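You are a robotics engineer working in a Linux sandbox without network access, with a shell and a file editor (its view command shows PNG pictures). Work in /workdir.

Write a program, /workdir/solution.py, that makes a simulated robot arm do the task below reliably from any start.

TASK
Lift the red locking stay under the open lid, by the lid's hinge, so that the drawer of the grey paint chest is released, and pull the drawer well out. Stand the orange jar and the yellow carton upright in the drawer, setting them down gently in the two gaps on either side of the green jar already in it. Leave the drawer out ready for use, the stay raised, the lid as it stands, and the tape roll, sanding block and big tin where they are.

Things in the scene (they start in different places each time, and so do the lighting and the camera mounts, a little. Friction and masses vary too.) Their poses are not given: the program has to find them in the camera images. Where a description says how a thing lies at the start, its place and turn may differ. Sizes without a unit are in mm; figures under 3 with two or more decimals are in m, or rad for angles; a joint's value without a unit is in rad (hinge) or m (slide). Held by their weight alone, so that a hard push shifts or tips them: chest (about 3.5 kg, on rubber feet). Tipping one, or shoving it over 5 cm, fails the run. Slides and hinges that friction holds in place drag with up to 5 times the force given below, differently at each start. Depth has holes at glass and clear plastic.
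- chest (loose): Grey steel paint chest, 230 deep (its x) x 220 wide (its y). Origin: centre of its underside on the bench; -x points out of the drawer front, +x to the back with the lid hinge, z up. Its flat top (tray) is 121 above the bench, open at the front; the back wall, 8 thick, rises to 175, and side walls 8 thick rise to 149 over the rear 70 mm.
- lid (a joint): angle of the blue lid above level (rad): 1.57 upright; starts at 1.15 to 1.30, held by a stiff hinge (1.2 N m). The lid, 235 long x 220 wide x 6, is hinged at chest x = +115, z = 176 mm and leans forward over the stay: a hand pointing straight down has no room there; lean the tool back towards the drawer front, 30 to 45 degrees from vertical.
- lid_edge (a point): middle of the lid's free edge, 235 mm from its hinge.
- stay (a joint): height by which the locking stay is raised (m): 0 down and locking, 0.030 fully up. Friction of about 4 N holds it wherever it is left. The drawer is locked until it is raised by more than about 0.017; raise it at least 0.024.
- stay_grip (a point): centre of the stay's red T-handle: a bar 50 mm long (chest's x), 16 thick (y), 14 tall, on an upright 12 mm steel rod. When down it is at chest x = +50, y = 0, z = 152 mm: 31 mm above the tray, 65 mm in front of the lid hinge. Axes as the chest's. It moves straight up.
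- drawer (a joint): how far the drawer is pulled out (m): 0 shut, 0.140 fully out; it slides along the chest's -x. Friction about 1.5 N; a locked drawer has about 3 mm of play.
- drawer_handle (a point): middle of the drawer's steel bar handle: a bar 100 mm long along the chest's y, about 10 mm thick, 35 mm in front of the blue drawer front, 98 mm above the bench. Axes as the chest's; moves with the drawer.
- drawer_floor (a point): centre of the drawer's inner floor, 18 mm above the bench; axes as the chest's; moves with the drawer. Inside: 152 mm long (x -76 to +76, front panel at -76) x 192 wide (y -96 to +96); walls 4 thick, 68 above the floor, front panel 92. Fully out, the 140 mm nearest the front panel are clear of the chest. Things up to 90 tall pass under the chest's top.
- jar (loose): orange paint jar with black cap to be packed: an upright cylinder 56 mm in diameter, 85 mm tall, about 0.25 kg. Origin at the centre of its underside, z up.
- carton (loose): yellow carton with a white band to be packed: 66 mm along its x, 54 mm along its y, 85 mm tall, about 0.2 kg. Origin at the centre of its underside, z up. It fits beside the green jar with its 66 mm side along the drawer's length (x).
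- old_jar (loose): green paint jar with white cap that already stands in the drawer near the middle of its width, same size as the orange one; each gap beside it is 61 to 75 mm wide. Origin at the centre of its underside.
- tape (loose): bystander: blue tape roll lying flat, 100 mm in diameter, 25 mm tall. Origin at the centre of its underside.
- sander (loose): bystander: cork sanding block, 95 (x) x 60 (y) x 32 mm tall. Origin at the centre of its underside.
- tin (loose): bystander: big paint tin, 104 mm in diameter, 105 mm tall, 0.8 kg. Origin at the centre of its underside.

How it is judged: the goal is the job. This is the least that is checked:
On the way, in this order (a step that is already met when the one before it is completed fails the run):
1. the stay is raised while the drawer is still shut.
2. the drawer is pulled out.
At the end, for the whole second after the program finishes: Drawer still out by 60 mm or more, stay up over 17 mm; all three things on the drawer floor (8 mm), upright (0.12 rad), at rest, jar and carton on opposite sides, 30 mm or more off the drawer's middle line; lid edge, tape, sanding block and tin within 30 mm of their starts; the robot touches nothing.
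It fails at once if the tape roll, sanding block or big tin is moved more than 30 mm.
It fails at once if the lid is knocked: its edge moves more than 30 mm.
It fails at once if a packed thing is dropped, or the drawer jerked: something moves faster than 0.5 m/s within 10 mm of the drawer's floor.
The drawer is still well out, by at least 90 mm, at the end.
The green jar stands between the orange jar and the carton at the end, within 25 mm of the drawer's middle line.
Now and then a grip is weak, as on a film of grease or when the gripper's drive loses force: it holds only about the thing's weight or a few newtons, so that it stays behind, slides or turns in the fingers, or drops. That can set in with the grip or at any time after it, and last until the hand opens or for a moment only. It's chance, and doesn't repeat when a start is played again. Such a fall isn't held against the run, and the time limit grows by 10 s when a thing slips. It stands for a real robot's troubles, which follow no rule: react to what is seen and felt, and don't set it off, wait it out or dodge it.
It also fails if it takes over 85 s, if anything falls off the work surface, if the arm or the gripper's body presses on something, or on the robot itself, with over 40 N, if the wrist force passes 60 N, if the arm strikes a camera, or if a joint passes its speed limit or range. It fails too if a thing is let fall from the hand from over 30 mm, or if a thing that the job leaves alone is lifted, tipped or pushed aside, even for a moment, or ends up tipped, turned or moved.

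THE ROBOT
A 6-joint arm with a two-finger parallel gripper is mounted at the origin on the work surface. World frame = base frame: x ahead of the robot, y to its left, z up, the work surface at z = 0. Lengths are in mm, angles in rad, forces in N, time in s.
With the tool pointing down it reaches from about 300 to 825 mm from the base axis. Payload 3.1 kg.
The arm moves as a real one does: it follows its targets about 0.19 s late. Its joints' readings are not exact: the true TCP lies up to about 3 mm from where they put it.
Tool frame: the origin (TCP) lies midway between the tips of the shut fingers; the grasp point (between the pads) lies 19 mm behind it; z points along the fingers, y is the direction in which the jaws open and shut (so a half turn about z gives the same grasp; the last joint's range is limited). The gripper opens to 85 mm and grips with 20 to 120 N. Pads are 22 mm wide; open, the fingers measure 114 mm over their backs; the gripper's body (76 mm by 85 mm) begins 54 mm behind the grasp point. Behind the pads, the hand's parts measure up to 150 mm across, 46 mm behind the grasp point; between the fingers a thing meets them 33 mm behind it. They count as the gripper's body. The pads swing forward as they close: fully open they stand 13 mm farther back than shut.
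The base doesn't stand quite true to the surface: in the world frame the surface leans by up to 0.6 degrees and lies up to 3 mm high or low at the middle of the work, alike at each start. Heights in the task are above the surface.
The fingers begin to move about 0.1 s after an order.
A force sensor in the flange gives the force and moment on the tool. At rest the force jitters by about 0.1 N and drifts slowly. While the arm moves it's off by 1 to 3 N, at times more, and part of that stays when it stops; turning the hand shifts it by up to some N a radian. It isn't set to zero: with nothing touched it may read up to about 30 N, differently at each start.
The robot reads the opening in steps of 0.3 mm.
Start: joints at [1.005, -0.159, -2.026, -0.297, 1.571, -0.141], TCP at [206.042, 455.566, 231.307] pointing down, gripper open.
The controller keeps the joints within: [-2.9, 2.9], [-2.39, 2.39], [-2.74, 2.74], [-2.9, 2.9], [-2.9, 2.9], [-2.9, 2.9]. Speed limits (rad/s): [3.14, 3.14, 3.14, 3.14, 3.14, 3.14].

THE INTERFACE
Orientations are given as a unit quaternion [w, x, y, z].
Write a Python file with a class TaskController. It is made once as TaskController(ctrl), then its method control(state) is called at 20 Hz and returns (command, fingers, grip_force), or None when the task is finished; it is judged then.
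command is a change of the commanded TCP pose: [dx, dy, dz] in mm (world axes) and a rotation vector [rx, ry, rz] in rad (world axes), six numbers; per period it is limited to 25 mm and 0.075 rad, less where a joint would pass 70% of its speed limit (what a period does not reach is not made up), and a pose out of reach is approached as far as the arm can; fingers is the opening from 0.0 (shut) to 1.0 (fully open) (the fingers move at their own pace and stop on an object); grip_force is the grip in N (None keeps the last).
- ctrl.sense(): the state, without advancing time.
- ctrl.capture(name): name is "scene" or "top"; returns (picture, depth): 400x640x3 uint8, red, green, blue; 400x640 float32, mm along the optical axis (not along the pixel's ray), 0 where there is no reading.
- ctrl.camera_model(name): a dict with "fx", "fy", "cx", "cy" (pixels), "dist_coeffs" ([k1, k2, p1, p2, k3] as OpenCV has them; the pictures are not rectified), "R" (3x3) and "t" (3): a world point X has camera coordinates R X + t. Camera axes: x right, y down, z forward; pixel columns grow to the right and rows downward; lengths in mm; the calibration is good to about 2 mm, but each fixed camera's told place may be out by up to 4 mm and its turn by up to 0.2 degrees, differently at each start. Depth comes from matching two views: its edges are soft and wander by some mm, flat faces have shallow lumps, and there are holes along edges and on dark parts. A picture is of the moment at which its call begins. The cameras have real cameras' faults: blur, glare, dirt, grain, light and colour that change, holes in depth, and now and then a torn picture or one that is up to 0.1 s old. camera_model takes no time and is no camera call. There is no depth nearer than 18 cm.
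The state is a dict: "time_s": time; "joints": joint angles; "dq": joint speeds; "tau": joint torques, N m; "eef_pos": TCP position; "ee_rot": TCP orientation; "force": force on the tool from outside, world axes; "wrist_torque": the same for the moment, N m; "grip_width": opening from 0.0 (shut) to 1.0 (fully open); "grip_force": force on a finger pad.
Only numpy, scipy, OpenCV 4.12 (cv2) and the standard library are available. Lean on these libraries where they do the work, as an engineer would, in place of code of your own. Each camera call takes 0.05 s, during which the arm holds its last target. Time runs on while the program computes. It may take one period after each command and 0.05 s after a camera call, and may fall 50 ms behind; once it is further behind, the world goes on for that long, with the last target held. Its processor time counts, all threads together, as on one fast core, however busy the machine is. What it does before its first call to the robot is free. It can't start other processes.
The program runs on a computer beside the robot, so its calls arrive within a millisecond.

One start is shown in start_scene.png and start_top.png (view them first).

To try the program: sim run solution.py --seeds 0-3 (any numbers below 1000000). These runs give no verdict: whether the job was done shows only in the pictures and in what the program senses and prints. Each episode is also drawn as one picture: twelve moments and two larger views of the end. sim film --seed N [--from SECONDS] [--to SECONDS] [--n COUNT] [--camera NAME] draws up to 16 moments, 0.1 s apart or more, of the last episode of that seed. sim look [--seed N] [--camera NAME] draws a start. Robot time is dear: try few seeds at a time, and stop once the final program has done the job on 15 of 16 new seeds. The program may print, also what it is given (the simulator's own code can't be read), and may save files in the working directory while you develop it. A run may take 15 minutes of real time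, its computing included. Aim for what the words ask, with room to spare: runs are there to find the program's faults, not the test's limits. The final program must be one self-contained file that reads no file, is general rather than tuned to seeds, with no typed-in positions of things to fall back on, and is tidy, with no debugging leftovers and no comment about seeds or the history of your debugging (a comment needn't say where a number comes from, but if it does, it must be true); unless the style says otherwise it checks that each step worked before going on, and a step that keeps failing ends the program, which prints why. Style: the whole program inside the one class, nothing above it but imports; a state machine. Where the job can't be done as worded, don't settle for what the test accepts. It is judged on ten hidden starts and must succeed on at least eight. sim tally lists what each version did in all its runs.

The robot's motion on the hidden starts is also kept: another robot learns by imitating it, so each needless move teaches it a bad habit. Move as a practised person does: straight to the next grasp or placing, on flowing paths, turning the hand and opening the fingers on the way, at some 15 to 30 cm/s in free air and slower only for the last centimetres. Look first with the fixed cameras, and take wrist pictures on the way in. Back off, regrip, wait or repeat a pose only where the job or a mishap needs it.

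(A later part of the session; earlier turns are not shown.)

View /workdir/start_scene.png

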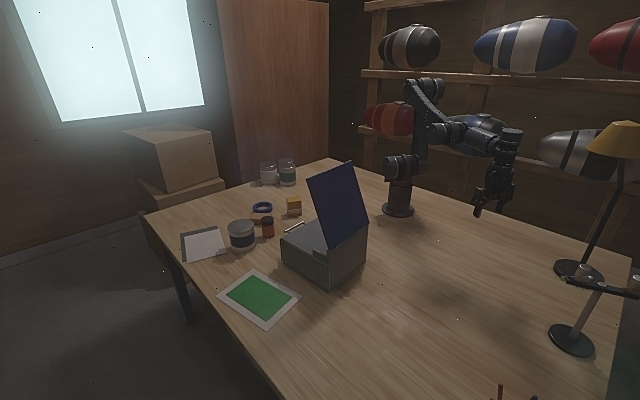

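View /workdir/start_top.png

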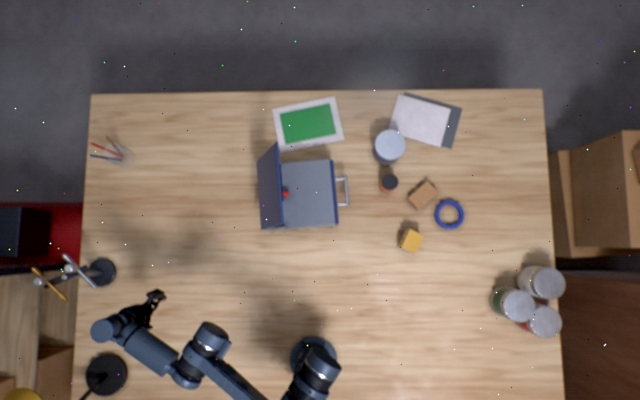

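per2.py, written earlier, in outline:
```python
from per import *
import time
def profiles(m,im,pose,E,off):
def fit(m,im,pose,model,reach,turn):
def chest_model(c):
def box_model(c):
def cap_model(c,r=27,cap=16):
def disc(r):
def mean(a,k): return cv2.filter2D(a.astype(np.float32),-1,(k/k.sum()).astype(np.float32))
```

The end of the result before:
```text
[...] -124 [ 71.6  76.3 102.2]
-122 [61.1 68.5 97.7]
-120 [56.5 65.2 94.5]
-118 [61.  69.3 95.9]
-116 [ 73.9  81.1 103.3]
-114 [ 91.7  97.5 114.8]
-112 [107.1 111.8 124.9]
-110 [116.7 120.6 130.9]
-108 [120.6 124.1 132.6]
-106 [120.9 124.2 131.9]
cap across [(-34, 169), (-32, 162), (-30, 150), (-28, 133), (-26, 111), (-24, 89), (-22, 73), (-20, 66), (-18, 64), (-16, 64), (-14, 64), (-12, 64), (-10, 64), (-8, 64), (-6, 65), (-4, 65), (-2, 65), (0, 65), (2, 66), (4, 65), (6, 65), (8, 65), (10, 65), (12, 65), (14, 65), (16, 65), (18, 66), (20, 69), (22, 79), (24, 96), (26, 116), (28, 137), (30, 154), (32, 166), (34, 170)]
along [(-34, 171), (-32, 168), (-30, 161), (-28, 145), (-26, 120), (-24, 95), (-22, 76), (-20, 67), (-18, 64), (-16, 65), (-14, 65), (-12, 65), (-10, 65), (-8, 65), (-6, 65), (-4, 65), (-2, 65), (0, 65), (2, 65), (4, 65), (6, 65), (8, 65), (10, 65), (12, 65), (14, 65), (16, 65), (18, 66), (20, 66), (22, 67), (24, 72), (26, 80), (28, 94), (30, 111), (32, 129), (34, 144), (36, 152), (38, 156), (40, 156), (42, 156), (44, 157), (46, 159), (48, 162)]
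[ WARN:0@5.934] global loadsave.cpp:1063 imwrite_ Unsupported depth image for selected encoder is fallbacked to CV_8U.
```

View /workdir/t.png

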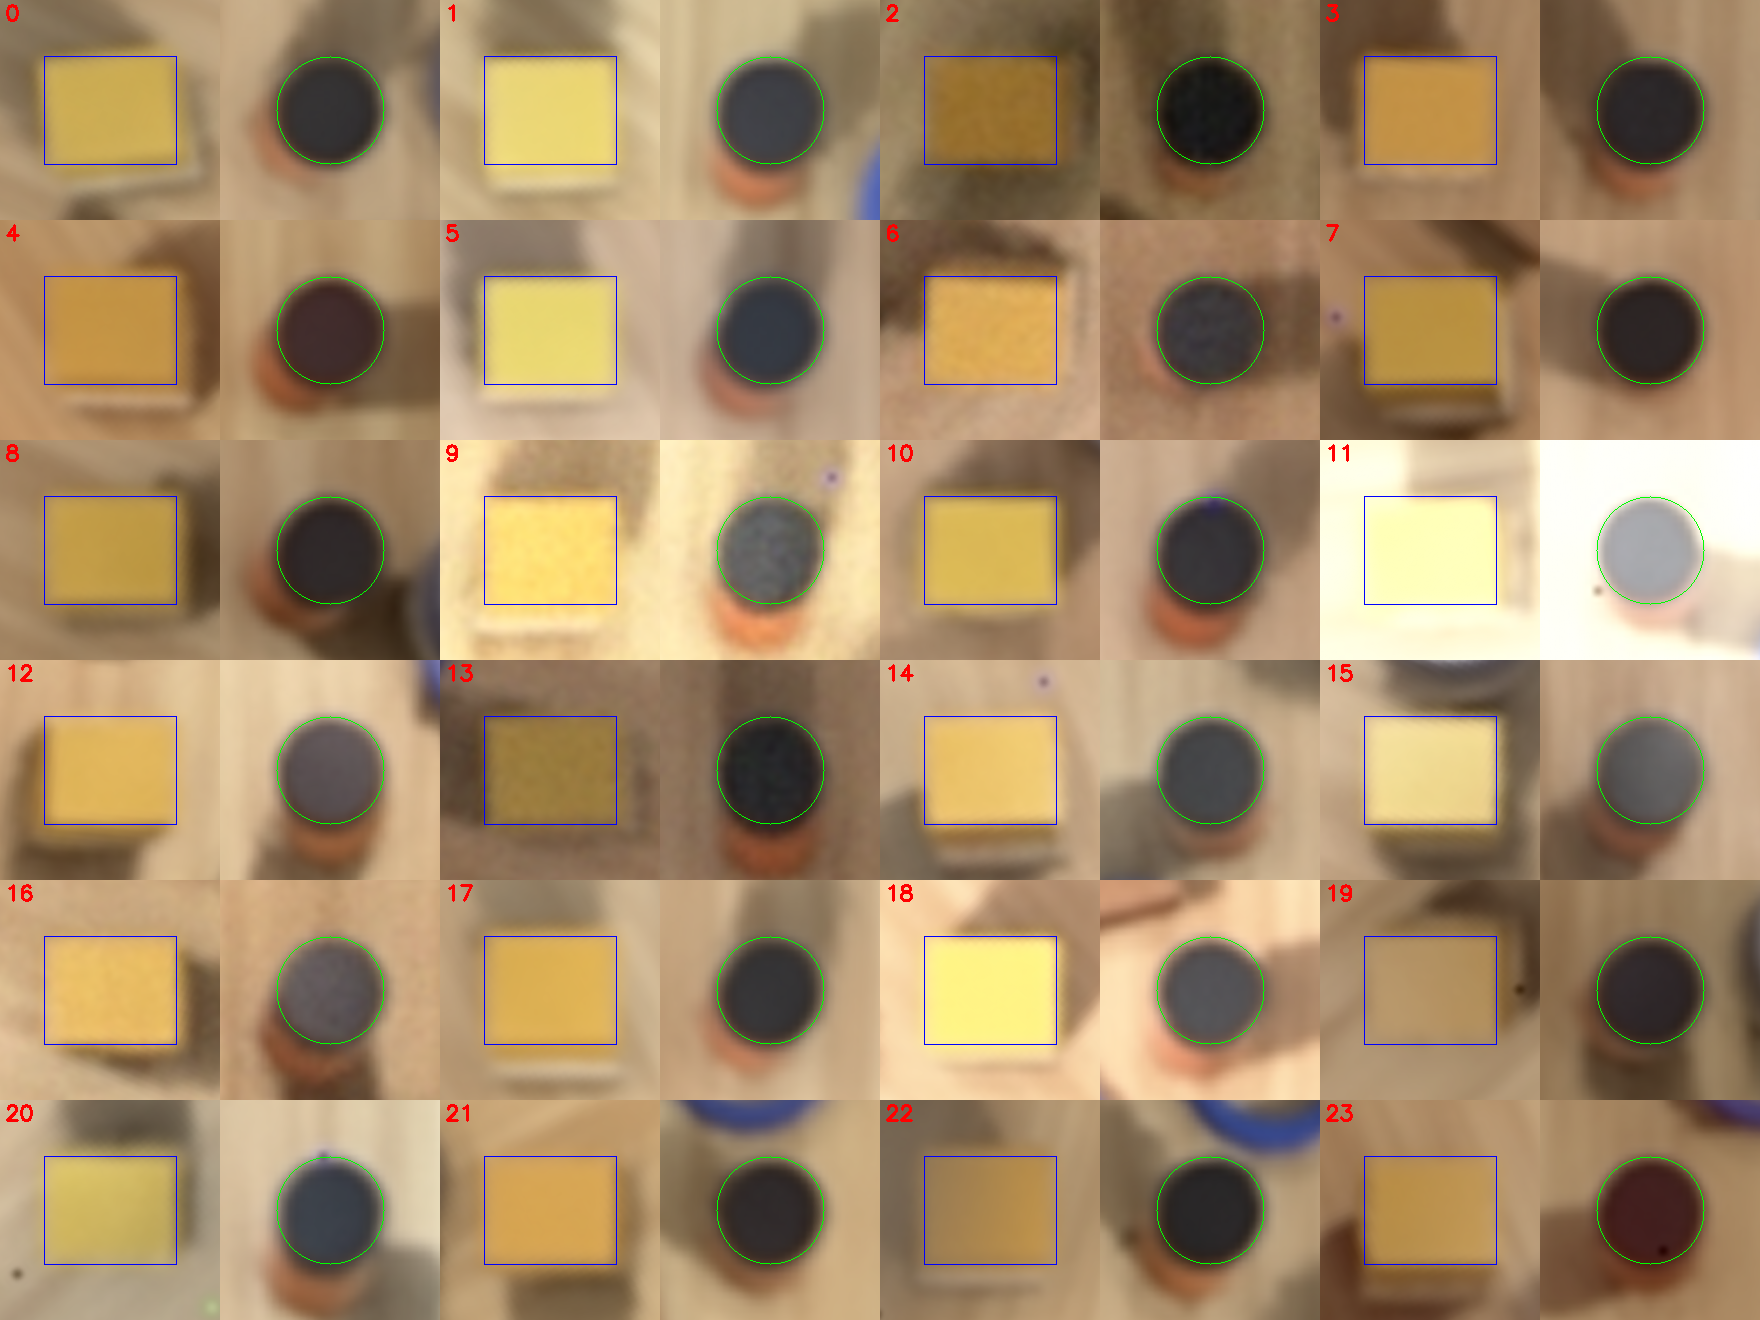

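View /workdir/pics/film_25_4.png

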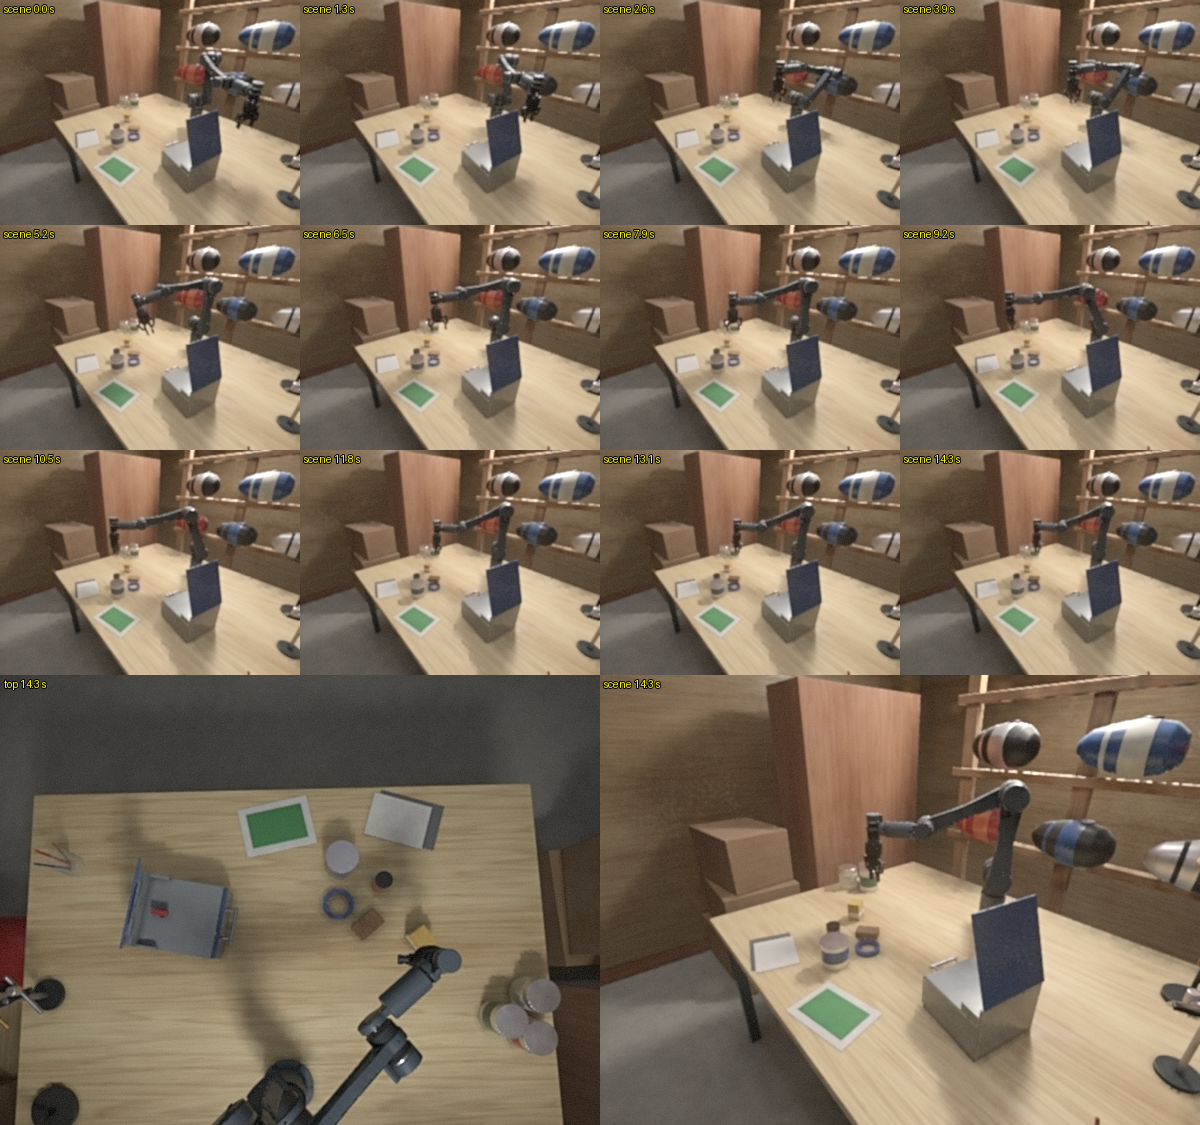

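```bash
cd /workdir; cat > per3.py <<'E'
from per2 import *
def place(pose,q):
    return np.concatenate([q[...,:2]@R2(pose[2]).T+pose[:2],q[...,2:]],-1)
def fit(m,im,pose,model,reach,turn,passes=3):
    pose=np.array(pose,float); span=np.array([reach,reach,turn]); off=np.arange(-8,8.1,.25)
    s=np.linspace(-1,1,11); G=np.stack(np.meshgrid(s,s,s if turn else [0]),-1).reshape(-1,3)
    for _ in range(passes):
        C=(-m['R'].T@m['t'])[:2]; E=np.array(model((C-pose[:2])@R2(pose[2])),float)
        uv=proj(m,place(pose,E)); d=uv[:,1]-uv[:,0]; L=np.hypot(*d.T); n=d[:,::-1]*[1,-1]/L[:,None]
        J=np.array([((proj(m,place(pose+k,E))-uv).mean(1)*n).sum(1) for k in np.diag(span)]).T
        q=(uv[:,0,None,None]+d[:,None,None]*np.linspace(.1,.9,7)[:,None,None]+n[:,None,None]*off[:,None]).astype(np.float32)
        pr=cv2.remap(im,q.reshape(-1,len(off),2),None,cv2.INTER_CUBIC).reshape(len(E),7,-1,3).mean(1)
        g=np.linalg.norm(ndi.gaussian_filter1d(pr@MIX.T,1.6,axis=1,order=1),axis=2)
        g=g/np.sqrt(g.max(1,keepdims=True)+1e-3)*L[:,None]
        sc=sum(np.interp(o,off,gi) for o,gi in zip(J@G.T,g))
        pose+=G[np.argmax(sc)]*span; span=span/3.5
    return pose,sc.max()/L.sum()
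BAND=(25,47)
def box_model(c):
    K=np.array([(33,27),(-33,27),(-33,-27),(33,-27)]); E=[]; seen=[]
    for a,b in zip(K,np.roll(K,-1,0)):
        mid=(a+b)/2; seen.append((c-mid)@mid>0); steep=(c-mid)@mid/np.hypot(*mid)>250
        for z in (85,)+BAND*int(steep): E+=[((*a,z),(*mid,z)),((*mid,z),(*b,z))]
    if np.hypot(*c)>700:
        E+=[((*K[i],0),(*K[i],85)) for i in range(4) if seen[i] or seen[i-1]]
    return E
if __name__=='__main__':
    T=[];S=[]
    for i in range(24):
        m,im,P=load(i); m2,im2,P2=load(i,'scene'); t=time.time()
        (pc,sc),(pj,sj)=things(m,im,P)
        f=sorted([fit(m,im,[*pc,a],box_model,9,.3) for a in np.arange(6)*np.pi/6],key=lambda x:-x[1])
        b=f[0][0]; alt=max(x[1] for x in f if abs(np.sin(x[0][2]-b[2]))>.5)
        f2=[fit(m2,im2,b+[0,0,a],box_model,12,.15) for a in (0,np.pi/2)]; b2=f2[0][0]
        q=(P[(P[...,2]>65)&(P[...,2]<98)&(np.hypot(P[...,0]-b[0],P[...,1]-b[1])<48)][:,:2]-b[:2])@R2(b[2])
        print(i,b*[1,1,57.3],'%.2f %.2f'%(f[0][1],alt),'scene',(b2-b)*[1,1,57.3],'%.2f %.2f'%(f2[0][1],f2[1][1]),'depth',q.mean(0),q.std(0),'%.2f'%(time.time()-t))
        o=ortho(m,im,b,85,(-55,55),(-55,55),.5).clip(0,255).astype(np.uint8)[...,::-1].copy(); cv2.rectangle(o,(44,56),(176,164),(255,0,0),1); cv2.putText(o,str(i),(5,20),0,.7,(0,0,255),2)
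        u=proj(m2,np.array([[*b2[:2],42.]]))[0]; M=np.array([[6,0,110-6*u[0]],[0,6,110-6*u[1]]]); o2=cv2.warpAffine(im2,M,(220,220),flags=cv2.INTER_CUBIC).clip(0,255).astype(np.uint8)[...,::-1].copy()
        C=(-m2['R'].T@m2['t'])[:2]
        for e in proj(m2,place(b2,np.array(box_model((C-b2[:2])@R2(b2[2])),float))): cv2.line(o2,*[tuple((p*6+M[:,2]).round().astype(int)) for p in e],(255,0,0),1)
        T.append(np.hstack([o,o2]))
    cv2.imwrite('t.png',np.vstack([np.hstack(T[i:i+4]) for i in range(0,24,4)]))
E
python3 per3.py
```

View /workdir/t.png

```text
0 [ 535.2 -384.1   59. ] 1.73 1.23 scene [ 4.8  2.4 -1.7] 1.60 1.36 depth [1.6 2.6] [18.2 16.7] 0.11
1 [ 574.  -198.    51.6] 1.87 1.57 scene [13.4  4.8 -1.7] 2.22 1.34 depth [-1.4  1.1] [15.5 15.4] 0.10
2 [ 598.9 -209.9  150. ] 1.64 1.02 scene [1.7 4.8 2. ] 1.65 1.27 depth [-0.3 -0.5] [17.9 13.1] 0.11
3 [ 500.7 -201.5   -7.9] 1.87 1.19 scene [ 6.5  8.9 -2.5] 2.00 1.75 depth [-1.4 -2.5] [16.5 14.4] 0.11
4 [ 445.5 -424.7   35.9] 1.48 1.10 scene [-2.1 -6.2  0.7] 2.04 1.53 depth [-0.2  1.9] [17.3 15.5] 0.11
5 [ 548.  -153.2   32. ] 2.15 1.40 scene [ 5.5 -3.1  0. ] 2.47 1.79 depth [-0.8  0.6] [17.1 15.8] 0.11
6 [ 354.4 -344.4  134.3] 1.96 1.21 scene [ 9.9 -0.3  5.1] 2.13 1.88 depth [ 2.6 -5.5] [19.4 14.2] 0.11
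7 [ 542.  -437.    47.8] 1.56 1.08 scene [0.  4.8 1.7] 1.71 1.47 depth [-0.1  4. ] [15.  14.9] 0.12
8 [ 515.8 -247.3   64.4] 1.89 1.18 scene [ 7.2  2.4 -1.7] 2.16 1.47 depth [2.4 2.2] [17.9 15.3] 0.11
9 [ 551.2 -325.9   -6.9] 1.75 1.38 scene [-0.7  5.5  0.2] 2.04 1.82 depth [-1.6 -0.7] [15.7 16.3] 0.11
10 [ 605.5 -171.8    1. ] 2.16 1.31 scene [7.9 6.5 2.5] 2.20 1.83 depth [-2.4  3.2] [17.9 14. ] 0.11
11 [ 549.  -374.9   95.4] 1.36 1.08 scene [ 7.2 -2.4 -1.7] 2.00 1.37 depth [1.1 2.3] [18.1 14.6] 0.11
12 [ 629.1 -269.    -6.4] 1.81 1.14 scene [ 4.8  0.  -1.7] 1.71 1.41 depth [-1.6 -1.3] [17.3 13.9] 0.11
13 [ 509.1 -266.3   69.8] 1.61 1.01 scene [-5.5  0.  -1. ] 2.07 1.71 depth [-0.5  1.8] [18.2 14.7] 0.12
14 [ 474.3 -443.4   17.7] 1.66 1.11 scene [ 6.5 12.   2.7] 2.34 1.97 depth [-0.1  3.5] [17.6 14.9] 0.12
15 [ 654.3 -262.5   63.4] 1.83 1.36 scene [ 1.5 14.4  0.3] 1.68 1.04 depth [1.1 2.6] [17.2 14.1] 0.12
16 [ 425.4 -216.4   67.9] 1.97 1.31 scene [13.5 16.4 -5.4] 1.49 0.99 depth [ 0.2 -1.7] [17.1 13.5] 0.12
17 [ 553.2 -396.1   28. ] 1.67 1.44 scene [12.   2.4  0. ] 1.98 1.53 depth [-4.4  2. ] [15.7 16.1] 0.11
18 [ 505.  -195.3   42.2] 2.18 1.38 scene [ 8.6 11.   1.2] 2.19 1.35 depth [-0.9  3.3] [16.7 14.8] 0.11
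19 [ 436.1 -346.9  129.9] 1.23 0.94 scene [-1.   2.1  1.7] 2.32 1.97 depth [ 2.4 -1.9] [17.8 13.9] 0.12
20 [ 401.2 -265.5  127.4] 1.88 1.16 scene [ 3.9  6.1 11.8] 0.70 0.63 depth [2.3 1.2] [17.8 14.2] 0.12
21 [ 616.1 -152.4  120. ] 1.75 1.17 scene [1.7 3.1 1.2] 1.68 1.35 depth [ 1.3 -1.2] [18.4 14.4] 0.11
22 [ 413.5 -364.7  -14.2] 1.23 0.95 scene [ 2.4  7.2 -1.7] 1.75 1.52 depth [-2.4  0.6] [16.  16.2] 0.12
23 [ 586.1 -351.2   21.2] 1.27 0.92 scene [ 4.1 10.3 -1.5] 1.61 1.34 depth [2.  1.5] [17.2 15.5] 0.11
```

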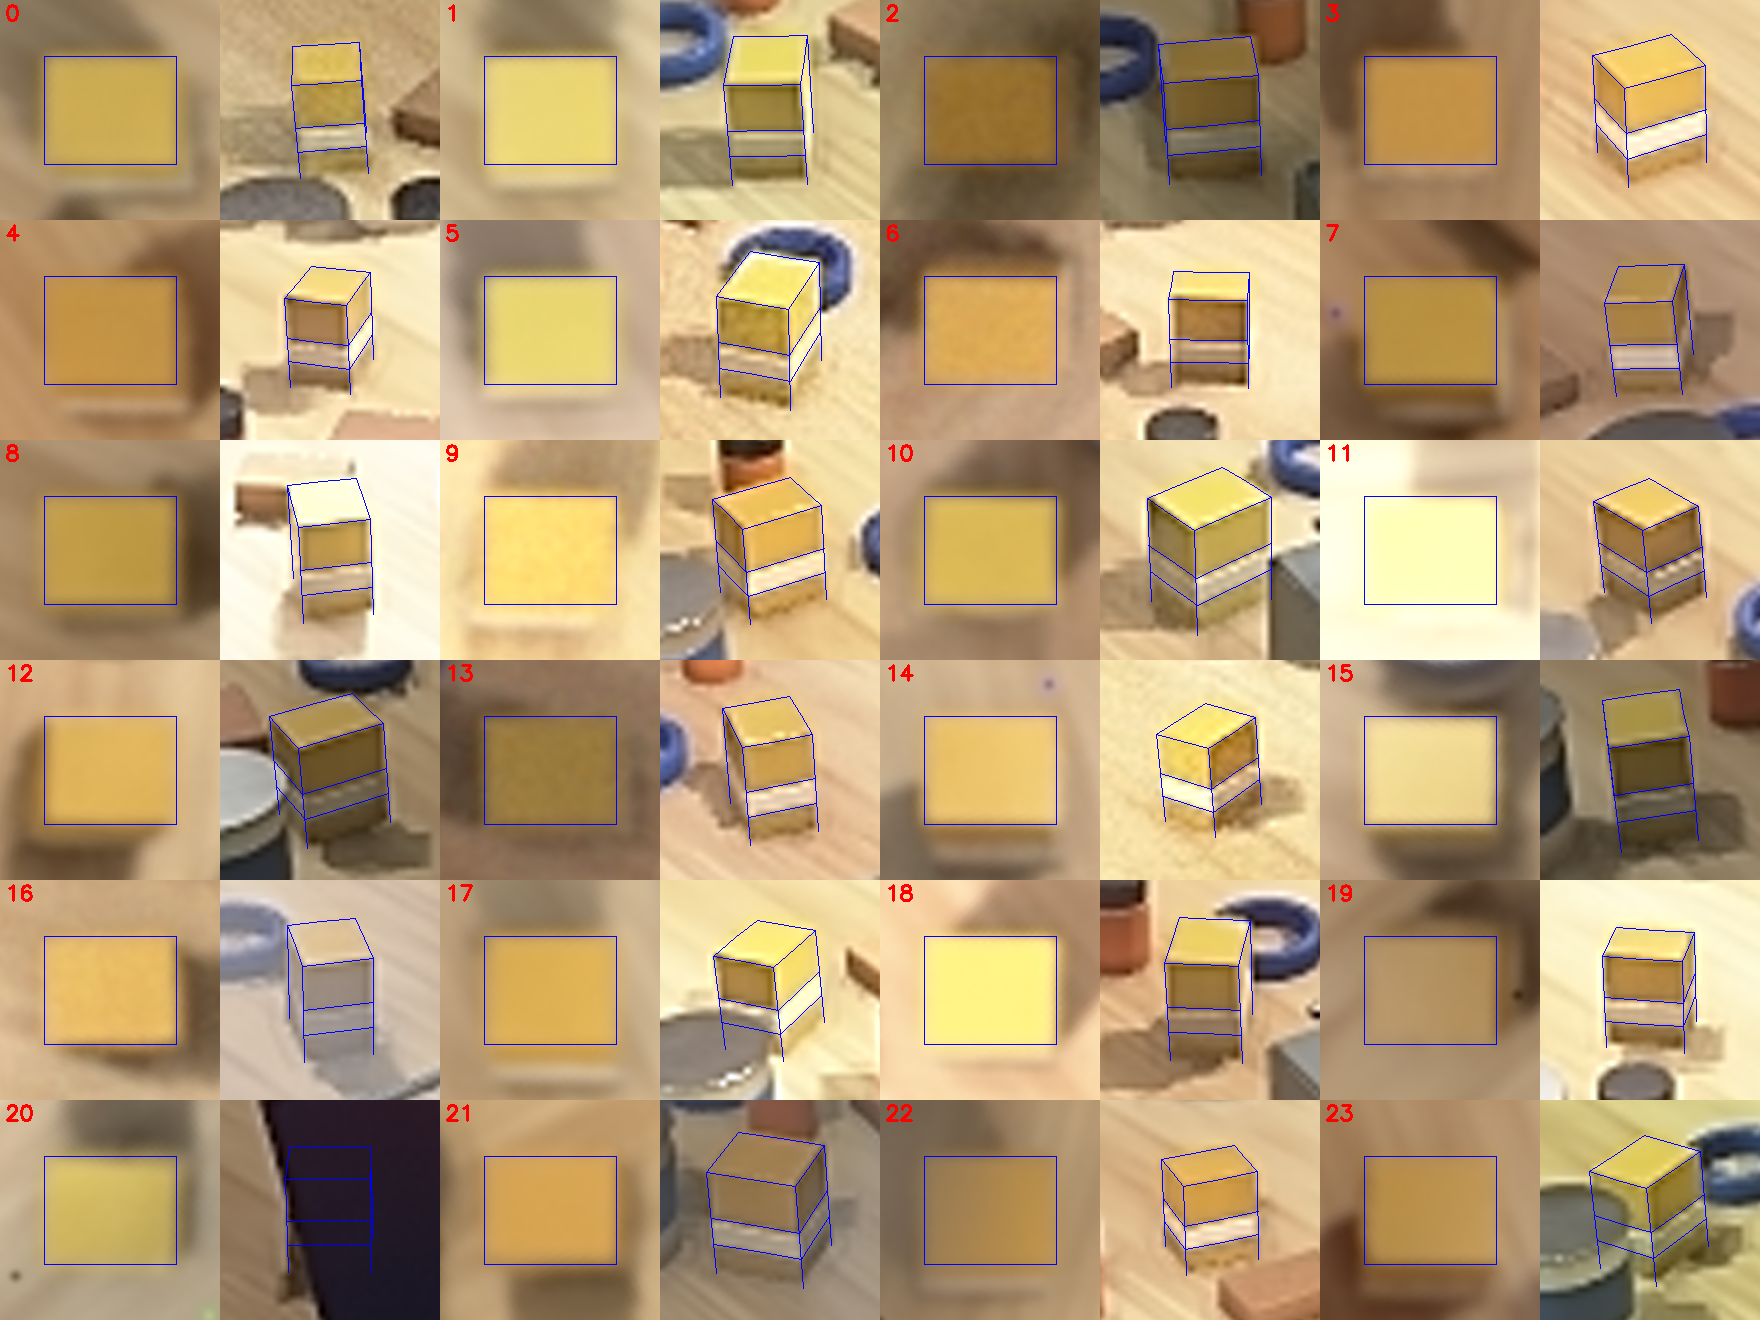

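```bash
cd /workdir; cat > solution.py <<'E'
import cv2
import numpy as np
from scipy import ndimage
from scipy.spatial.transform import Rotation


class TaskController:
    """Unlocks the paint chest, pulls its drawer out and packs the jar and the carton."""

    DT = 0.05
    START_TCP = (206.042, 455.566, 231.307)
    TCP_AHEAD = 19.0
    FULL_OPEN = 85.0
    FAST = 280.0
    ACCEL = 700.0
    SCALE = np.array([1.0, 1.0, 1.0, 210.0, 260.0])

    TRAY_Z = 121.0
    STAY_GRASP = (46.0, 0.0, 155.0)
    STAY_LEAN = 0.66
    BAR_X = -162.0
    TRAVEL = 140.0
    FLOOR_Z = 18.0
    HEIGHT = 85.0
    GRIP_Z = 71.0
    CARRY_Z = 216.0
    HOVER_Z = 155.0
    HALF = {"jar": (28.0, 28.0), "carton": (33.0, 27.0)}
    MAX_TRIES = 4

    def __init__(self, ctrl):
        self.ctrl = ctrl
        self.cam = ctrl.camera_model("top")
        self.cam_pos = -self.cam["R"].T @ self.cam["t"]
        self.rays = self._pixel_rays()
        self.state = ctrl.sense()
        self.pose = np.r_[self.START_TCP, self._sensed()[3], 0.0] + [0, 0, self.TCP_AHEAD, 0, 0]
        self.sent = self.pose.copy()
        self.opening, self.grip = self.FULL_OPEN, 20.0
        self.forces = []
        self.way_out = []
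        self.slope = np.zeros(2)
        self.shift = np.zeros(2)
        self.travel = 0.0
        self.things = {}
        self.gaps = None
        self.todo = ["jar", "carton"]
        self.tries = {}
        self.name = "survey"
        self.steps = self._survey()

    def control(self, state):
        self.state = state
        self.forces = self.forces[-5:] + [np.array(state["force"])]
        while True:
            try:
                next(self.steps)
                break
            except StopIteration as end:
                self.name = end.value
                print("%.2f" % self.state["time_s"], self.name)
                if self.name is None:
                    return None
                self.steps = getattr(self, "_" + self.name)()
        (p0, r0), (p1, r1) = self._tcp(self.sent), self._tcp(self.pose)
        self.sent = self.pose.copy()
        return np.r_[p1 - p0, (r1 * r0.inv()).as_rotvec()], self.opening / self.FULL_OPEN, self.grip

    def _retry(self, step, why, state):
        self.tries[step] = self.tries.get(step, 0) + 1
        if self.tries[step] >= self.MAX_TRIES:
            print(f"Stopped: {why}, {self.MAX_TRIES} times.")
            return None
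        print(f"{why}; trying again.")
        return state

    # ---------------------------------------------------------------- states

    def _survey(self):
        yield
        image, cloud = self._look(4)
        self.chest = self._find_chest(image, cloud)
        for name in self.todo:
            self.things[name] = self._find_thing(name, image, cloud)
        self.clutter = self._find_clutter(cloud)
        print(self.chest, self.things, self.slope)
        side = np.sign(self._to_frame(self.chest, self.pose[:2])[1])
        self.way_out = [self._leg(self._at_chest(-70, 195 * side, 240, 0.0, 0.7 * self.STAY_LEAN), 55, blend=110)]
        return "raise_stay"

    def _raise_stay(self):
        grasp = self._at_chest(*self.STAY_GRASP, 0.0, self.STAY_LEAN)
        across = np.r_[self._turn(self.chest[2])[:, 1], 0]
        yield from self._move(self.way_out + [
            self._leg(self._back(grasp, 100), 45, blend=55),
            self._leg(self._back(grasp, 25), 45, 200),
            self._leg(grasp, 45, 80)])
        yield from self._settle()
        free = self._force()
        yield from self._close_centred(across, free, 16)
        self.shift += across[:2] * (across @ (self._sensed()[:3] - grasp[:3]))
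        print("shift", self.shift, self._width())
        self.grip = 60.0
        yield from self._wait(2)
        low = self._sensed()[2]
        drag = []

        def at_stop():
            rise, pull = self._sensed()[2] - low, free[2] - self.state["force"][2]
            if 8 < rise < 24:
                drag.append(pull)
            return rise > 24 and pull > np.median(drag) + 4

        stopped = yield from self._move([self._leg(self._up(self.pose, 23), 0, 50),
                                         self._leg(self._up(self.pose, 38), 0, 14)], at_stop, (across,), free)
        print("stay", stopped, self._sensed()[2] - low, np.median(drag), self._width())
        yield from self._open(40)
        self.way_out = [self._leg(self._back(self.pose, 70), 40, 200, blend=30)]
        return "pull_drawer"

    def _pull_drawer(self):
        turn = self._turn(self.chest[2])
        along, across = np.r_[turn[:, 0], 0], np.r_[turn[:, 1], 0]
        grasp = self._at_chest(self.BAR_X - self.travel, 0, 107, -np.pi / 2)
        self.grip = 20.0
        yield from self._move(self.way_out + [
            self._leg(self._up(grasp, 75), 26, blend=50),
            self._leg(self._up(grasp, 25), 26, 200),
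            self._leg(grasp, 26, 50)])
        yield from self._settle()
        free = self._force()
        yield from self._close_centred(along, free, 10)
        print("handle", self._to_frame(self.chest, self._sensed()[:2]), self._width())
        start = self._sensed()[:3]
        drag = []

        def at_stop():
            out, pull = along @ (start - self._sensed()[:3]), along @ (self.state["force"] - free)
            if 30 < out < 115:
                drag.append(pull)
            return pull > (np.median(drag) + 5 if out > 115 else 20)

        pull = np.r_[-along, 0, 0]
        stopped = yield from self._move([self._leg(self.pose + 130 * pull, 0, 130),
                                         self._leg(self.pose + 146 * pull, 0, 20)], at_stop, (across, np.eye(3)[2]), free)
        self.travel = along @ (start - self._sensed()[:3])
        self.bar = self._sensed()[:2]
        print("drawer", stopped, self.travel, np.median(drag), self._to_frame(self.chest, self.bar))
        yield from self._open(24)
        self.way_out = [self._leg(self._level(self.pose, self.HOVER_Z), 24, 200, blend=25)]
        return "pick"

    def _pick(self):
        name = self.todo[0]
        thing = self.things[name]
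        half = self.HALF[name]
        yaw = self.chest[2] - np.pi / 2
        if name == "carton":
            yaw += (thing[2] - self.chest[2] + np.pi / 2) % np.pi - np.pi / 2
        grasp = self._at(thing[:2] + self.shift, self.GRIP_Z, yaw)
        wide = min(2 * half[0] + 22, self.FULL_OPEN)
        yield from self._move(self.way_out + [
            self._leg(self._level(grasp, self.HOVER_Z), wide, blend=45),
            self._leg(self._up(grasp, 25), wide, 200),
            self._leg(grasp, wide, 90)])
        yield from self._settle()
        self.grip, self.opening = 40.0, 0.0
        yield
        if self.gaps is None:
            self._measure_drawer(*self._look(4))
        yield from self._close()
        print("pick", name, self._width())
        self.held = self._to_frame(np.r_[self._sensed()[:2], yaw], thing[:2] + self.shift)[0]
        self.way_out = [self._leg(self._level(self.pose, self.CARRY_Z), 0, blend=35)]
        return "place"

    def _place(self):
        name = self.todo[0]
        x, y = self.gaps[name]
        seat = self._at_chest(x, y + self.held, self.FLOOR_Z + self.GRIP_Z, -np.pi / 2)
        yield from self._move(self.way_out + [
            self._leg(self._level(seat, self.CARRY_Z), 0, blend=32),
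            self._leg(self._up(seat, 95), 0, 150)], end_speed=40)
        free = self._force()

        def touched():
            return self.state["force"][2] - free[2] > 4.5

        stopped = yield from self._move([self._leg(self._up(seat, 62), 0, 40), self._leg(self._up(seat, 8), 0, 70),
                                         self._leg(self._up(seat, -12), 0, 15)], touched)
        print("place", name, stopped, self._sensed() - seat, self._width())
        wide = 2 * self.HALF[name][0] + 8
        yield from self._open(wide)
        self.way_out = [self._leg(self._level(self.pose, self.HOVER_Z + 15), wide, 200, blend=35)]
        self.todo.pop(0)
        return "pick" if self.todo else "finish"

    def _finish(self):
        away = self._at_chest(self.BAR_X - self.travel - 60, 0, 200, -np.pi / 2)
        yield from self._move(self.way_out + [self._leg(away, self.opening)])
        yield from self._settle()
        self._look(3)
        return None

    # ---------------------------------------------------------------- geometry

    @staticmethod
    def _turn(angle):
        c, s = np.cos(angle), np.sin(angle)
        return np.array([[c, -s], [s, c]])

    def _to_frame(self, frame, xy):
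        return (xy - frame[:2]) @ self._turn(frame[2])

    def _from_frame(self, frame, xy):
        return np.asarray(xy) @ self._turn(frame[2]).T + frame[:2]

    def _bench(self, xy):
        return (xy - [500.0, 0.0]) @ self.slope

    def _at(self, xy, height, yaw, lean=0.0):
        return np.r_[xy, self._bench(xy) + height, yaw, lean]

    def _at_chest(self, x, y, height, yaw, lean=0.0):
        return self._at(self._from_frame(self.chest, (x, y)) + self.shift, height, self.chest[2] + yaw, lean)

    def _level(self, pose, height):
        return self._at(pose[:2], height, *pose[3:])

    @staticmethod
    def _up(pose, distance):
        return pose + [0, 0, distance, 0, 0]

    def _back(self, pose, distance):
        return pose - np.r_[distance * self._tcp(pose)[1].apply([0, 0, 1]), 0, 0]

    def _tcp(self, pose):
        turn = Rotation.from_euler("ZYX", [pose[3], -pose[4], np.pi])
        return pose[:3] + turn.apply([0, 0, self.TCP_AHEAD]), turn

    # ---------------------------------------------------------------- motion

    def _sensed(self):
        axes = Rotation.from_quat(self.state["ee_rot"], scalar_first=True).as_matrix()
        return np.r_[self.state["eef_pos"] - self.TCP_AHEAD * axes[:, 2],
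                     np.arctan2(axes[0, 1], -axes[1, 1]), np.arctan2(axes[2, 0], -axes[2, 2])]

    def _width(self):
        return self.state["grip_width"] * self.FULL_OPEN

    def _force(self):
        return np.mean(self.forces[-3:], axis=0)

    def _leg(self, pose, opening, speed=FAST, blend=0.0):
        return np.r_[pose * self.SCALE, opening], speed, blend

    def _path(self, legs):
        corners = [np.r_[self.pose * self.SCALE, self.opening]] + [leg[0] for leg in legs]
        lengths = np.maximum(np.linalg.norm(np.diff(corners, axis=0)[:, :5], axis=1), 1e-6)
        points, speeds = [corners[0]], [legs[0][1]]
        room = lengths[0]
        for i, (corner, speed, blend) in enumerate(legs):
            last = i == len(legs) - 1
            cut = 0.0 if last else min(blend, room, lengths[i + 1] * (0.5 if legs[i + 1][2] else 1.0))
            entry = corner + (corners[i] - corner) * cut / lengths[i]
            piece = list(np.linspace(points[-1], entry, int((room - cut) / 1.5) + 3)[1:])
            if cut:
                leave = corner + (corners[i + 2] - corner) * cut / lengths[i + 1]
                u = np.linspace(0, 1, int(cut) + 3)[1:, None]
                piece += list((1 - u) ** 2 * entry + 2 * u * (1 - u) * corner + u ** 2 * leave)
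            points += piece
            speeds += [speed] * len(piece)
            room = 0.0 if last else lengths[i + 1] - cut
        points, speeds = np.array(points), np.array(speeds, float)
        keep = np.r_[True, np.linalg.norm(np.diff(points[:, :5], axis=0), axis=1) > 1e-4]
        return points[keep], speeds[keep]

    def _move(self, legs, stop=None, yield_along=(), free=None, end_speed=0.0):
        points, speed = self._path(legs)
        if len(points) < 3:
            return False
        step = np.diff(points[:, :5], axis=0)
        ds = np.linalg.norm(step, axis=1)
        bend = np.linalg.norm(np.diff(step / ds[:, None], axis=0), axis=1) / ds[1:]
        speed[1:-1] = np.minimum(speed[1:-1], np.sqrt(1.5 * self.ACCEL / (bend + 1e-9)))
        speed[0], speed[-1] = getattr(self, "speed", 0.0), end_speed
        self.speed = end_speed
        gain = 2 * self.ACCEL * np.r_[0, np.cumsum(ds)]
        speed = np.sqrt(np.maximum(0, np.minimum(np.minimum.accumulate(speed ** 2 - gain) + gain,
                                   np.minimum.accumulate((speed ** 2 + gain)[::-1])[::-1] - gain)))
        times = np.r_[0, np.cumsum(2 * ds / (speed[1:] + speed[:-1]))]
        give = np.zeros(5)
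        for t in np.linspace(0, times[-1], int(np.ceil(times[-1] / self.DT)) + 1)[1:]:
            if stop and stop():
                self.pose[:3], self.speed = self._sensed()[:3], 0.0
                return True
            for axis in yield_along:
                give[:3] += self._give(axis, free)
            point = np.array([np.interp(t, times, column) for column in points.T])
            self.pose = point[:5] / self.SCALE + give
            self.opening = point[5]
            yield
        return False

    def _give(self, axis, free):
        force = axis @ (self.state["force"] - free)
        return axis * np.clip(0.03 * (force - np.clip(force, -2, 2)), -0.6, 0.6)

    def _wait(self, periods):
        for _ in range(periods):
            yield

    def _settle(self):
        for _ in range(20):
            if np.linalg.norm(self._sensed()[:3] - self.pose[:3]) < 2.0:
                return
            yield

    def _close_centred(self, axis, free, size):
        self.grip = 20.0
        self.opening = min(self.opening, size + 18)
        for _ in range(40):
            self.opening = max(self.opening - 2.0, 0.0)
            self.pose[:3] += self._give(axis, free)
            yield
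            if self.opening == 0 and abs(axis @ (self.state["force"] - free)) < 3:
                break
        yield from self._close()

    def _close(self):
        self.opening = 0.0
        for _ in range(30):
            before = self._width()
            yield
            if abs(self._width() - before) < 0.2 and (self.state["grip_force"] > 1 or before < 2):
                return

    def _open(self, width):
        self.opening = width
        for _ in range(20):
            yield
            if self._width() > width - 3:
                return

    # ---------------------------------------------------------------- vision

    def _pixel_rays(self):
        cam = self.cam
        matrix = np.array([[cam["fx"], 0, cam["cx"]], [0, cam["fy"], cam["cy"]], [0, 0, 1]])
        pixels = np.dstack(np.meshgrid(np.arange(640.0), np.arange(400.0)))
        flat = cv2.undistortPoints(pixels.reshape(-1, 1, 2), matrix, np.array(cam["dist_coeffs"]))
        return (np.dstack([flat.reshape(400, 640, 2), np.ones((400, 640))]) @ cam["R"]).astype(np.float32)

    def _project(self, frame, points):
        cam = self.cam
        xy = self._from_frame(frame, points[..., :2])
        p = np.concatenate([xy, points[..., 2:] + self._bench(xy)[..., None]], -1) @ cam["R"].T + cam["t"]
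        x, y = p[..., 0] / p[..., 2], p[..., 1] / p[..., 2]
        k1, k2, p1, p2, k3 = cam["dist_coeffs"]
        r = x * x + y * y
        radial = 1 + r * (k1 + r * (k2 + r * k3))
        return np.stack([(x * radial + 2 * p1 * x * y + p2 * (r + 2 * x * x)) * cam["fx"] + cam["cx"],
                         (y * radial + 2 * p2 * x * y + p1 * (r + 2 * y * y)) * cam["fy"] + cam["cy"]], -1)

    def _look(self, count):
        pictures, depths = (np.array(part) for part in zip(*[self.ctrl.capture("top") for _ in range(count)]))
        image = (pictures.sum(0, dtype=np.float32) - pictures.max(0) - pictures.min(0)) / (count - 2)
        seen = (depths > 0).sum(0)
        depth = np.where(seen > 0, depths.sum(0) / np.maximum(seen, 1), np.nan).astype(np.float32)
        offsets = self.rays * depth[..., None]
        bench = (offsets[::4, ::4] + self.cam_pos).reshape(-1, 3)
        bench = bench[(np.hypot(bench[:, 0], bench[:, 1]) < 850) & (bench[:, 0] > 150) & (abs(bench[:, 2]) < 25)]
        design = np.c_[bench[:, :2] - [500.0, 0.0], np.ones(len(bench))]
        inliers = np.ones(len(bench), bool)
        for _ in range(3):
            plane = np.linalg.lstsq(design[inliers], bench[inliers, 2], rcond=None)[0]
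            inliers = abs(design @ plane - bench[:, 2]) < 7
        if not self.slope.any():
            self.slope = plane[:2]
        cloud = self.cam_pos + offsets * self.cam_pos[2] / (self.cam_pos[2] - plane[2])
        cloud[..., 2] -= self._bench(cloud[..., :2])
        return image, cloud

    def _fit(self, image, pose, model, reach, turn):
        pose, span = np.array(pose, float), np.array([reach, reach, turn], float)
        offsets, ticks = np.arange(-8, 8.1, 0.25), np.linspace(-1, 1, 11)
        grid = np.stack(np.meshgrid(ticks, ticks, ticks if turn else [0]), -1).reshape(-1, 3)
        channels = np.array([[0.2, 0.2, 0.2], [0.7, 0, -0.7], [-0.5, 1, -0.5]])
        for _ in range(3):
            edges = np.array(model(self._to_frame(pose, self.cam_pos[:2])), float)
            ends = self._project(pose, edges)
            along = ends[:, 1] - ends[:, 0]
            length = np.hypot(*along.T)
            normal = along[:, ::-1] * [1, -1] / length[:, None]
            motion = np.array([((self._project(pose + d, edges) - ends).mean(1) * normal).sum(1)
                               for d in np.diag(span)]).T
            samples = (ends[:, 0, None, None] + along[:, None, None] * np.linspace(0.1, 0.9, 7)[:, None, None]
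                       + normal[:, None, None] * offsets[:, None]).astype(np.float32)
            profiles = cv2.remap(image, samples.reshape(-1, len(offsets), 2), None, cv2.INTER_CUBIC)
            profiles = profiles.reshape(len(edges), 7, -1, 3).mean(1) @ channels.T
            contrast = np.linalg.norm(ndimage.gaussian_filter1d(profiles, 1.6, axis=1, order=1), axis=2)
            contrast *= length[:, None] / np.sqrt(contrast.max(1, keepdims=True) + 1e-3)
            score = sum(np.interp(moved, offsets, c) for moved, c in zip(motion @ grid.T, contrast))
            pose += grid[np.argmax(score)] * span
            span /= 3.5
        return pose, score.max() / length.sum()

    @staticmethod
    def _front_edges(_eye):
        edges = [((x, y, 110), (x, y + 50, 110)) for x in (-115, -127) for y in (-100, -50, 0, 50)]
        return edges + [((x, y, 98), (x, y + 35, 98)) for x in (-157, -167) for y in (-35, 0)]

    def _chest_edges(self, eye):
        edges = [((x, y, 121), (x + 50, y, 121)) for x in (-110, -60, -10) for y in (-110, 110)]
        return edges + [((27, y, 159), (50, y, 159)) for y in (-8, 8)] + self._front_edges(eye)

    def _drawer_edges(self, eye):
        edges = [((x, y, 86), (x + 40, y, 86)) for x in (-110, -70) for y in (-100, 100)]
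        return edges + [((-127, y, 110), (-115, y, 110)) for y in (-108, 108)] + self._front_edges(eye)

    @staticmethod
    def _carton_edges(eye, base=0.0):
        corners = np.array([(33, 27), (-33, 27), (-33, -27), (33, -27)])
        edges = []
        for a, b in zip(corners, np.roll(corners, -1, 0)):
            middle = (a + b) / 2
            band_shows = (eye - middle) @ middle / np.hypot(*middle) > 250
            for z in np.array((85, 47, 25) if band_shows else (85,)) + base:
                edges += [((*a, z), (*middle, z)), ((*middle, z), (*b, z))]
        return edges

    @staticmethod
    def _cap_edges(eye, base=0.0):
        angles = np.linspace(0, 2 * np.pi, 17)
        ring = 27.5 * np.c_[np.cos(angles), np.sin(angles)]
        heights = base + 85 - 16 * ((ring[:-1] + ring[1:]) @ eye > 0)
        return [((*a, z), (*b, z)) for a, b, z in zip(ring, ring[1:], heights)]

    @staticmethod
    def _ring_mean(values, outer, inner=-1.0):
        radius = np.hypot(*np.mgrid[-15:16, -15:16])
        kernel = ((radius <= outer) & (radius > inner)).astype(np.float32)
        return cv2.filter2D(values.astype(np.float32), -1, kernel / kernel.sum())

    def _plane_points(self, height):
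        return self.cam_pos[:2] + self.rays[..., :2] * ((height - self.cam_pos[2]) / self.rays[..., 2:])

    def _find_chest(self, image, cloud):
        height, radius = cloud[..., 2], np.hypot(cloud[..., 0], cloud[..., 1])
        tray = ((abs(height - self.TRAY_Z) < 12) & (radius > 250) & (radius < 900)).astype(np.uint8)
        tray = cv2.morphologyEx(tray, cv2.MORPH_OPEN, np.ones((3, 3), np.uint8))
        _, labels, stats, _ = cv2.connectedComponentsWithStats(tray)
        points = cloud[labels == 1 + np.argmax(stats[1:, cv2.CC_STAT_AREA])][:, :2]
        centre, _, degrees = cv2.minAreaRect(points.astype(np.float32))
        lid = cloud[(height > 200) & (height < 420)][:, :2] - centre
        to_lid = np.median(lid[np.hypot(*lid.T) < 190], axis=0)
        yaw = max(np.radians(degrees) + np.pi / 2 * np.arange(-2, 2), key=lambda a: to_lid @ self._turn(a)[:, 0])
        local = points @ self._turn(yaw)
        origin = self._turn(yaw) @ [np.percentile(local[:, 0], 1) + 113, np.percentile(local[:, 1], [2, 98]).mean()]
        return self._fit(image, np.r_[origin, yaw], self._chest_edges, 9, 0.08)[0]

    def _find_thing(self, name, image, cloud):
        height, spots = cloud[..., 2], self._plane_points(self.HEIGHT)
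        radius = np.hypot(spots[..., 0], spots[..., 1])
        in_reach = (radius > 280) & (radius < 850)
        tall = (height > 65) + 0.5 * np.isnan(height)
        score = (self._ring_mean(tall * ~(height > 100), 6.5) - self._ring_mean(tall, 15, 12.5)) * in_reach
        colour = self._ring_mean(image, 5)
        if name == "carton":
            score *= np.clip((colour[..., :2].min(2) - colour[..., 2]) / (colour.mean(2) + 20) / 0.4, 0, 1)
        else:
            bench = np.median(image[in_reach & (abs(height) < 10)].mean(1))
            score *= np.clip(2.4 - 2 * colour.max(2) / bench, 0, 1)
        peak = np.unravel_index(np.argmax(cv2.GaussianBlur(score, (0, 0), 1.5)), score.shape)
        if name == "jar":
            return self._fit(image, np.r_[spots[peak], 0], self._cap_edges, 10, 0)[0]
        fits = [self._fit(image, np.r_[spots[peak], a], self._carton_edges, 9, 0.3) for a in np.arange(6) * np.pi / 6]
        return max(fits, key=lambda fit: fit[1])[0]

    def _find_clutter(self, cloud):
        return None

    def _measure_drawer(self, image, cloud):
        guess = np.r_[self._from_frame(self.chest, (-self.travel, 0)), self.chest[2]]
        drawer = self._fit(image, guess, self._drawer_edges, 9, 0)[0]
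        local = self._to_frame(drawer, self._plane_points(103))
        inside = (abs(local[..., 1]) < 25) & (local[..., 0] > -95) & (local[..., 0] < 15)
        score = self._ring_mean(abs(cloud[..., 2] - 103) < 12, 8) * inside
        peak = np.unravel_index(np.argmax(score), score.shape)
        green = self._fit(image, np.r_[self._from_frame(drawer, local[peak]), 0],
                          lambda eye: self._cap_edges(eye, self.FLOOR_Z), 8, 0)[0]
        gx, gy = self._to_frame(drawer, green[:2])
        dx, dy = self._to_frame(self.chest, drawer[:2])
        along = self._turn(self.chest[2])[:, 0]
        self.shift += along * (along @ (self.bar - self.shift - self._from_frame(drawer, (self.BAR_X, 0))))
        print("drawer seen", dx, dy, "green", gx, gy, "shift", self.shift)
        side = 1.0 if gy < 0 else -1.0
        self.gaps = {"carton": (dx - 50, dy + (gy + side * 124) / 2), "jar": (dx - 50, dy + (gy - side * 124) / 2)}
E
cat > wrap.py <<'E'


import pickle as _pk, os as _os
_Base = TaskController
class TaskController(_Base):
    def __init__(s, ctrl):
        s._log=[]; s._looks=[]
        np.set_printoptions(precision=2,suppress=True,linewidth=200)
        s._key='%d'%int(abs(ctrl.camera_model('top')['t'][0])*1e4); print('KEY',s._key)
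        _Base.__init__(s, ctrl)
    def _look(s,n):
        r=_Base._look(s,n); s._looks.append((s.state['time_s'],s.name,r[0].astype(np.float16),r[1].astype(np.float32))); return r
    def _dump(s):
        _pk.dump(dict(log=s._log,looks=s._looks,cam=s.cam,attrs={k:v for k,v in s.__dict__.items() if k in('chest','things','shift','slope','gaps','travel','clutter','drawer','green')}),open('/workdir/logs/k%s.pkl'%s._key,'wb'))
    def control(s, st):
        try: r=_Base.control(s, st)
        except Exception: s._dump(); raise
        s._log.append((st,s.name,s.pose.copy(),s._sensed(),s.opening,s.grip))
        if r is None: s._dump()
        else:
            with open('/workdir/logs/k%s.tick'%s._key,'ab') as f: _pk.dump(s._log[-1],f)
        return r
E
mkdir -p logs; cat > go.sh <<'E'
#!/bin/bash
cd /workdir; rm -f logs/k*; cat ${SRC:-solution.py} wrap.py $EXTRA > dev.py; sim run dev.py --seeds $1 > o.txt 2>&1; cat o.txt
awk '/^seed/{s=$2;sub(":","",s)} /KEY/{print "mv logs/k"$2".pkl logs/s"s".pkl; mv logs/k"$2".tick logs/s"s".tick"}' o.txt | sh 2>/dev/null
E
chmod +x go.sh; cat > tl.py <<'E'
import pickle,sys,numpy as np
np.set_printoptions(precision=1,suppress=True,linewidth=220,sign=' ',floatmode='fixed')
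def ticks(s):
    L=[];f=open(f'logs/s{s}.tick','rb')
    while True:
        try: L.append(pickle.load(f))
        except EOFError: return L
if __name__=='__main__':
  L=ticks(sys.argv[1]); a,b=map(float,sys.argv[2:4]); k=int(sys.argv[4]) if len(sys.argv)>4 else 1
  L=[l for l in L if a<=l[0]['time_s']<=b]; f0=L[0][0]['force']
  for st,n,p,s,o,g in L[::k]: print('%.2f'%st['time_s'],n,s[:3],'cmd-s',(p-s)[:3],'F',st['force']-f0,'w %.1f/%.1f g %.1f/%d'%(st['grip_width']*85,o,st['grip_force'],g))
E
./go.sh 3
```

```text
seed 3: ran (31.32 s, 0.12 s of it while the program computed)
  peaks (forces smoothed over 0.04 s; joint_speed as a share of its limit): {'wrist_N': 18.9, 'joint_speed': 0.44}
  printed:
    KEY 510069
    [528.95 199.34   1.61] {'jar': array([ 549.89, -338.98,    0.  ]), 'carton': array([ 500.75, -201.54,   -0.14])} [-0.   -0.01]
    0.05 raise_stay
    shift [1.13 0.05] 15.423419203747072
    stay False 29.36256842586812 13.443138254624966 14.830210772833722
    6.78 pull_drawer
    handle [-160.23   -1.27] 9.787939110070257
    drawer False 139.21785700635093 8.060473676542472 [-299.45   -1.5 ]
    12.62 pick
    drawer seen -140.87042042258 3.6700182772490133 green -57.282130927798974 -2.7437949590242456 shift [0.99 3.47]
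    pick jar 54.57517564402809
    15.22 place
    place jar True [ 0.55 -0.13  2.18 -0.    0.  ] 54.57517564402809
    19.98 pick
    pick carton 64.95632318501171
    23.38 place
    place carton True [ 0.89 -0.16  1.73 -0.    0.  ] 64.95632318501171
    28.18 finish
    29.88 None
seed 3 drawn, picture: /workdir/pics/film_26_3.png
1 run
```

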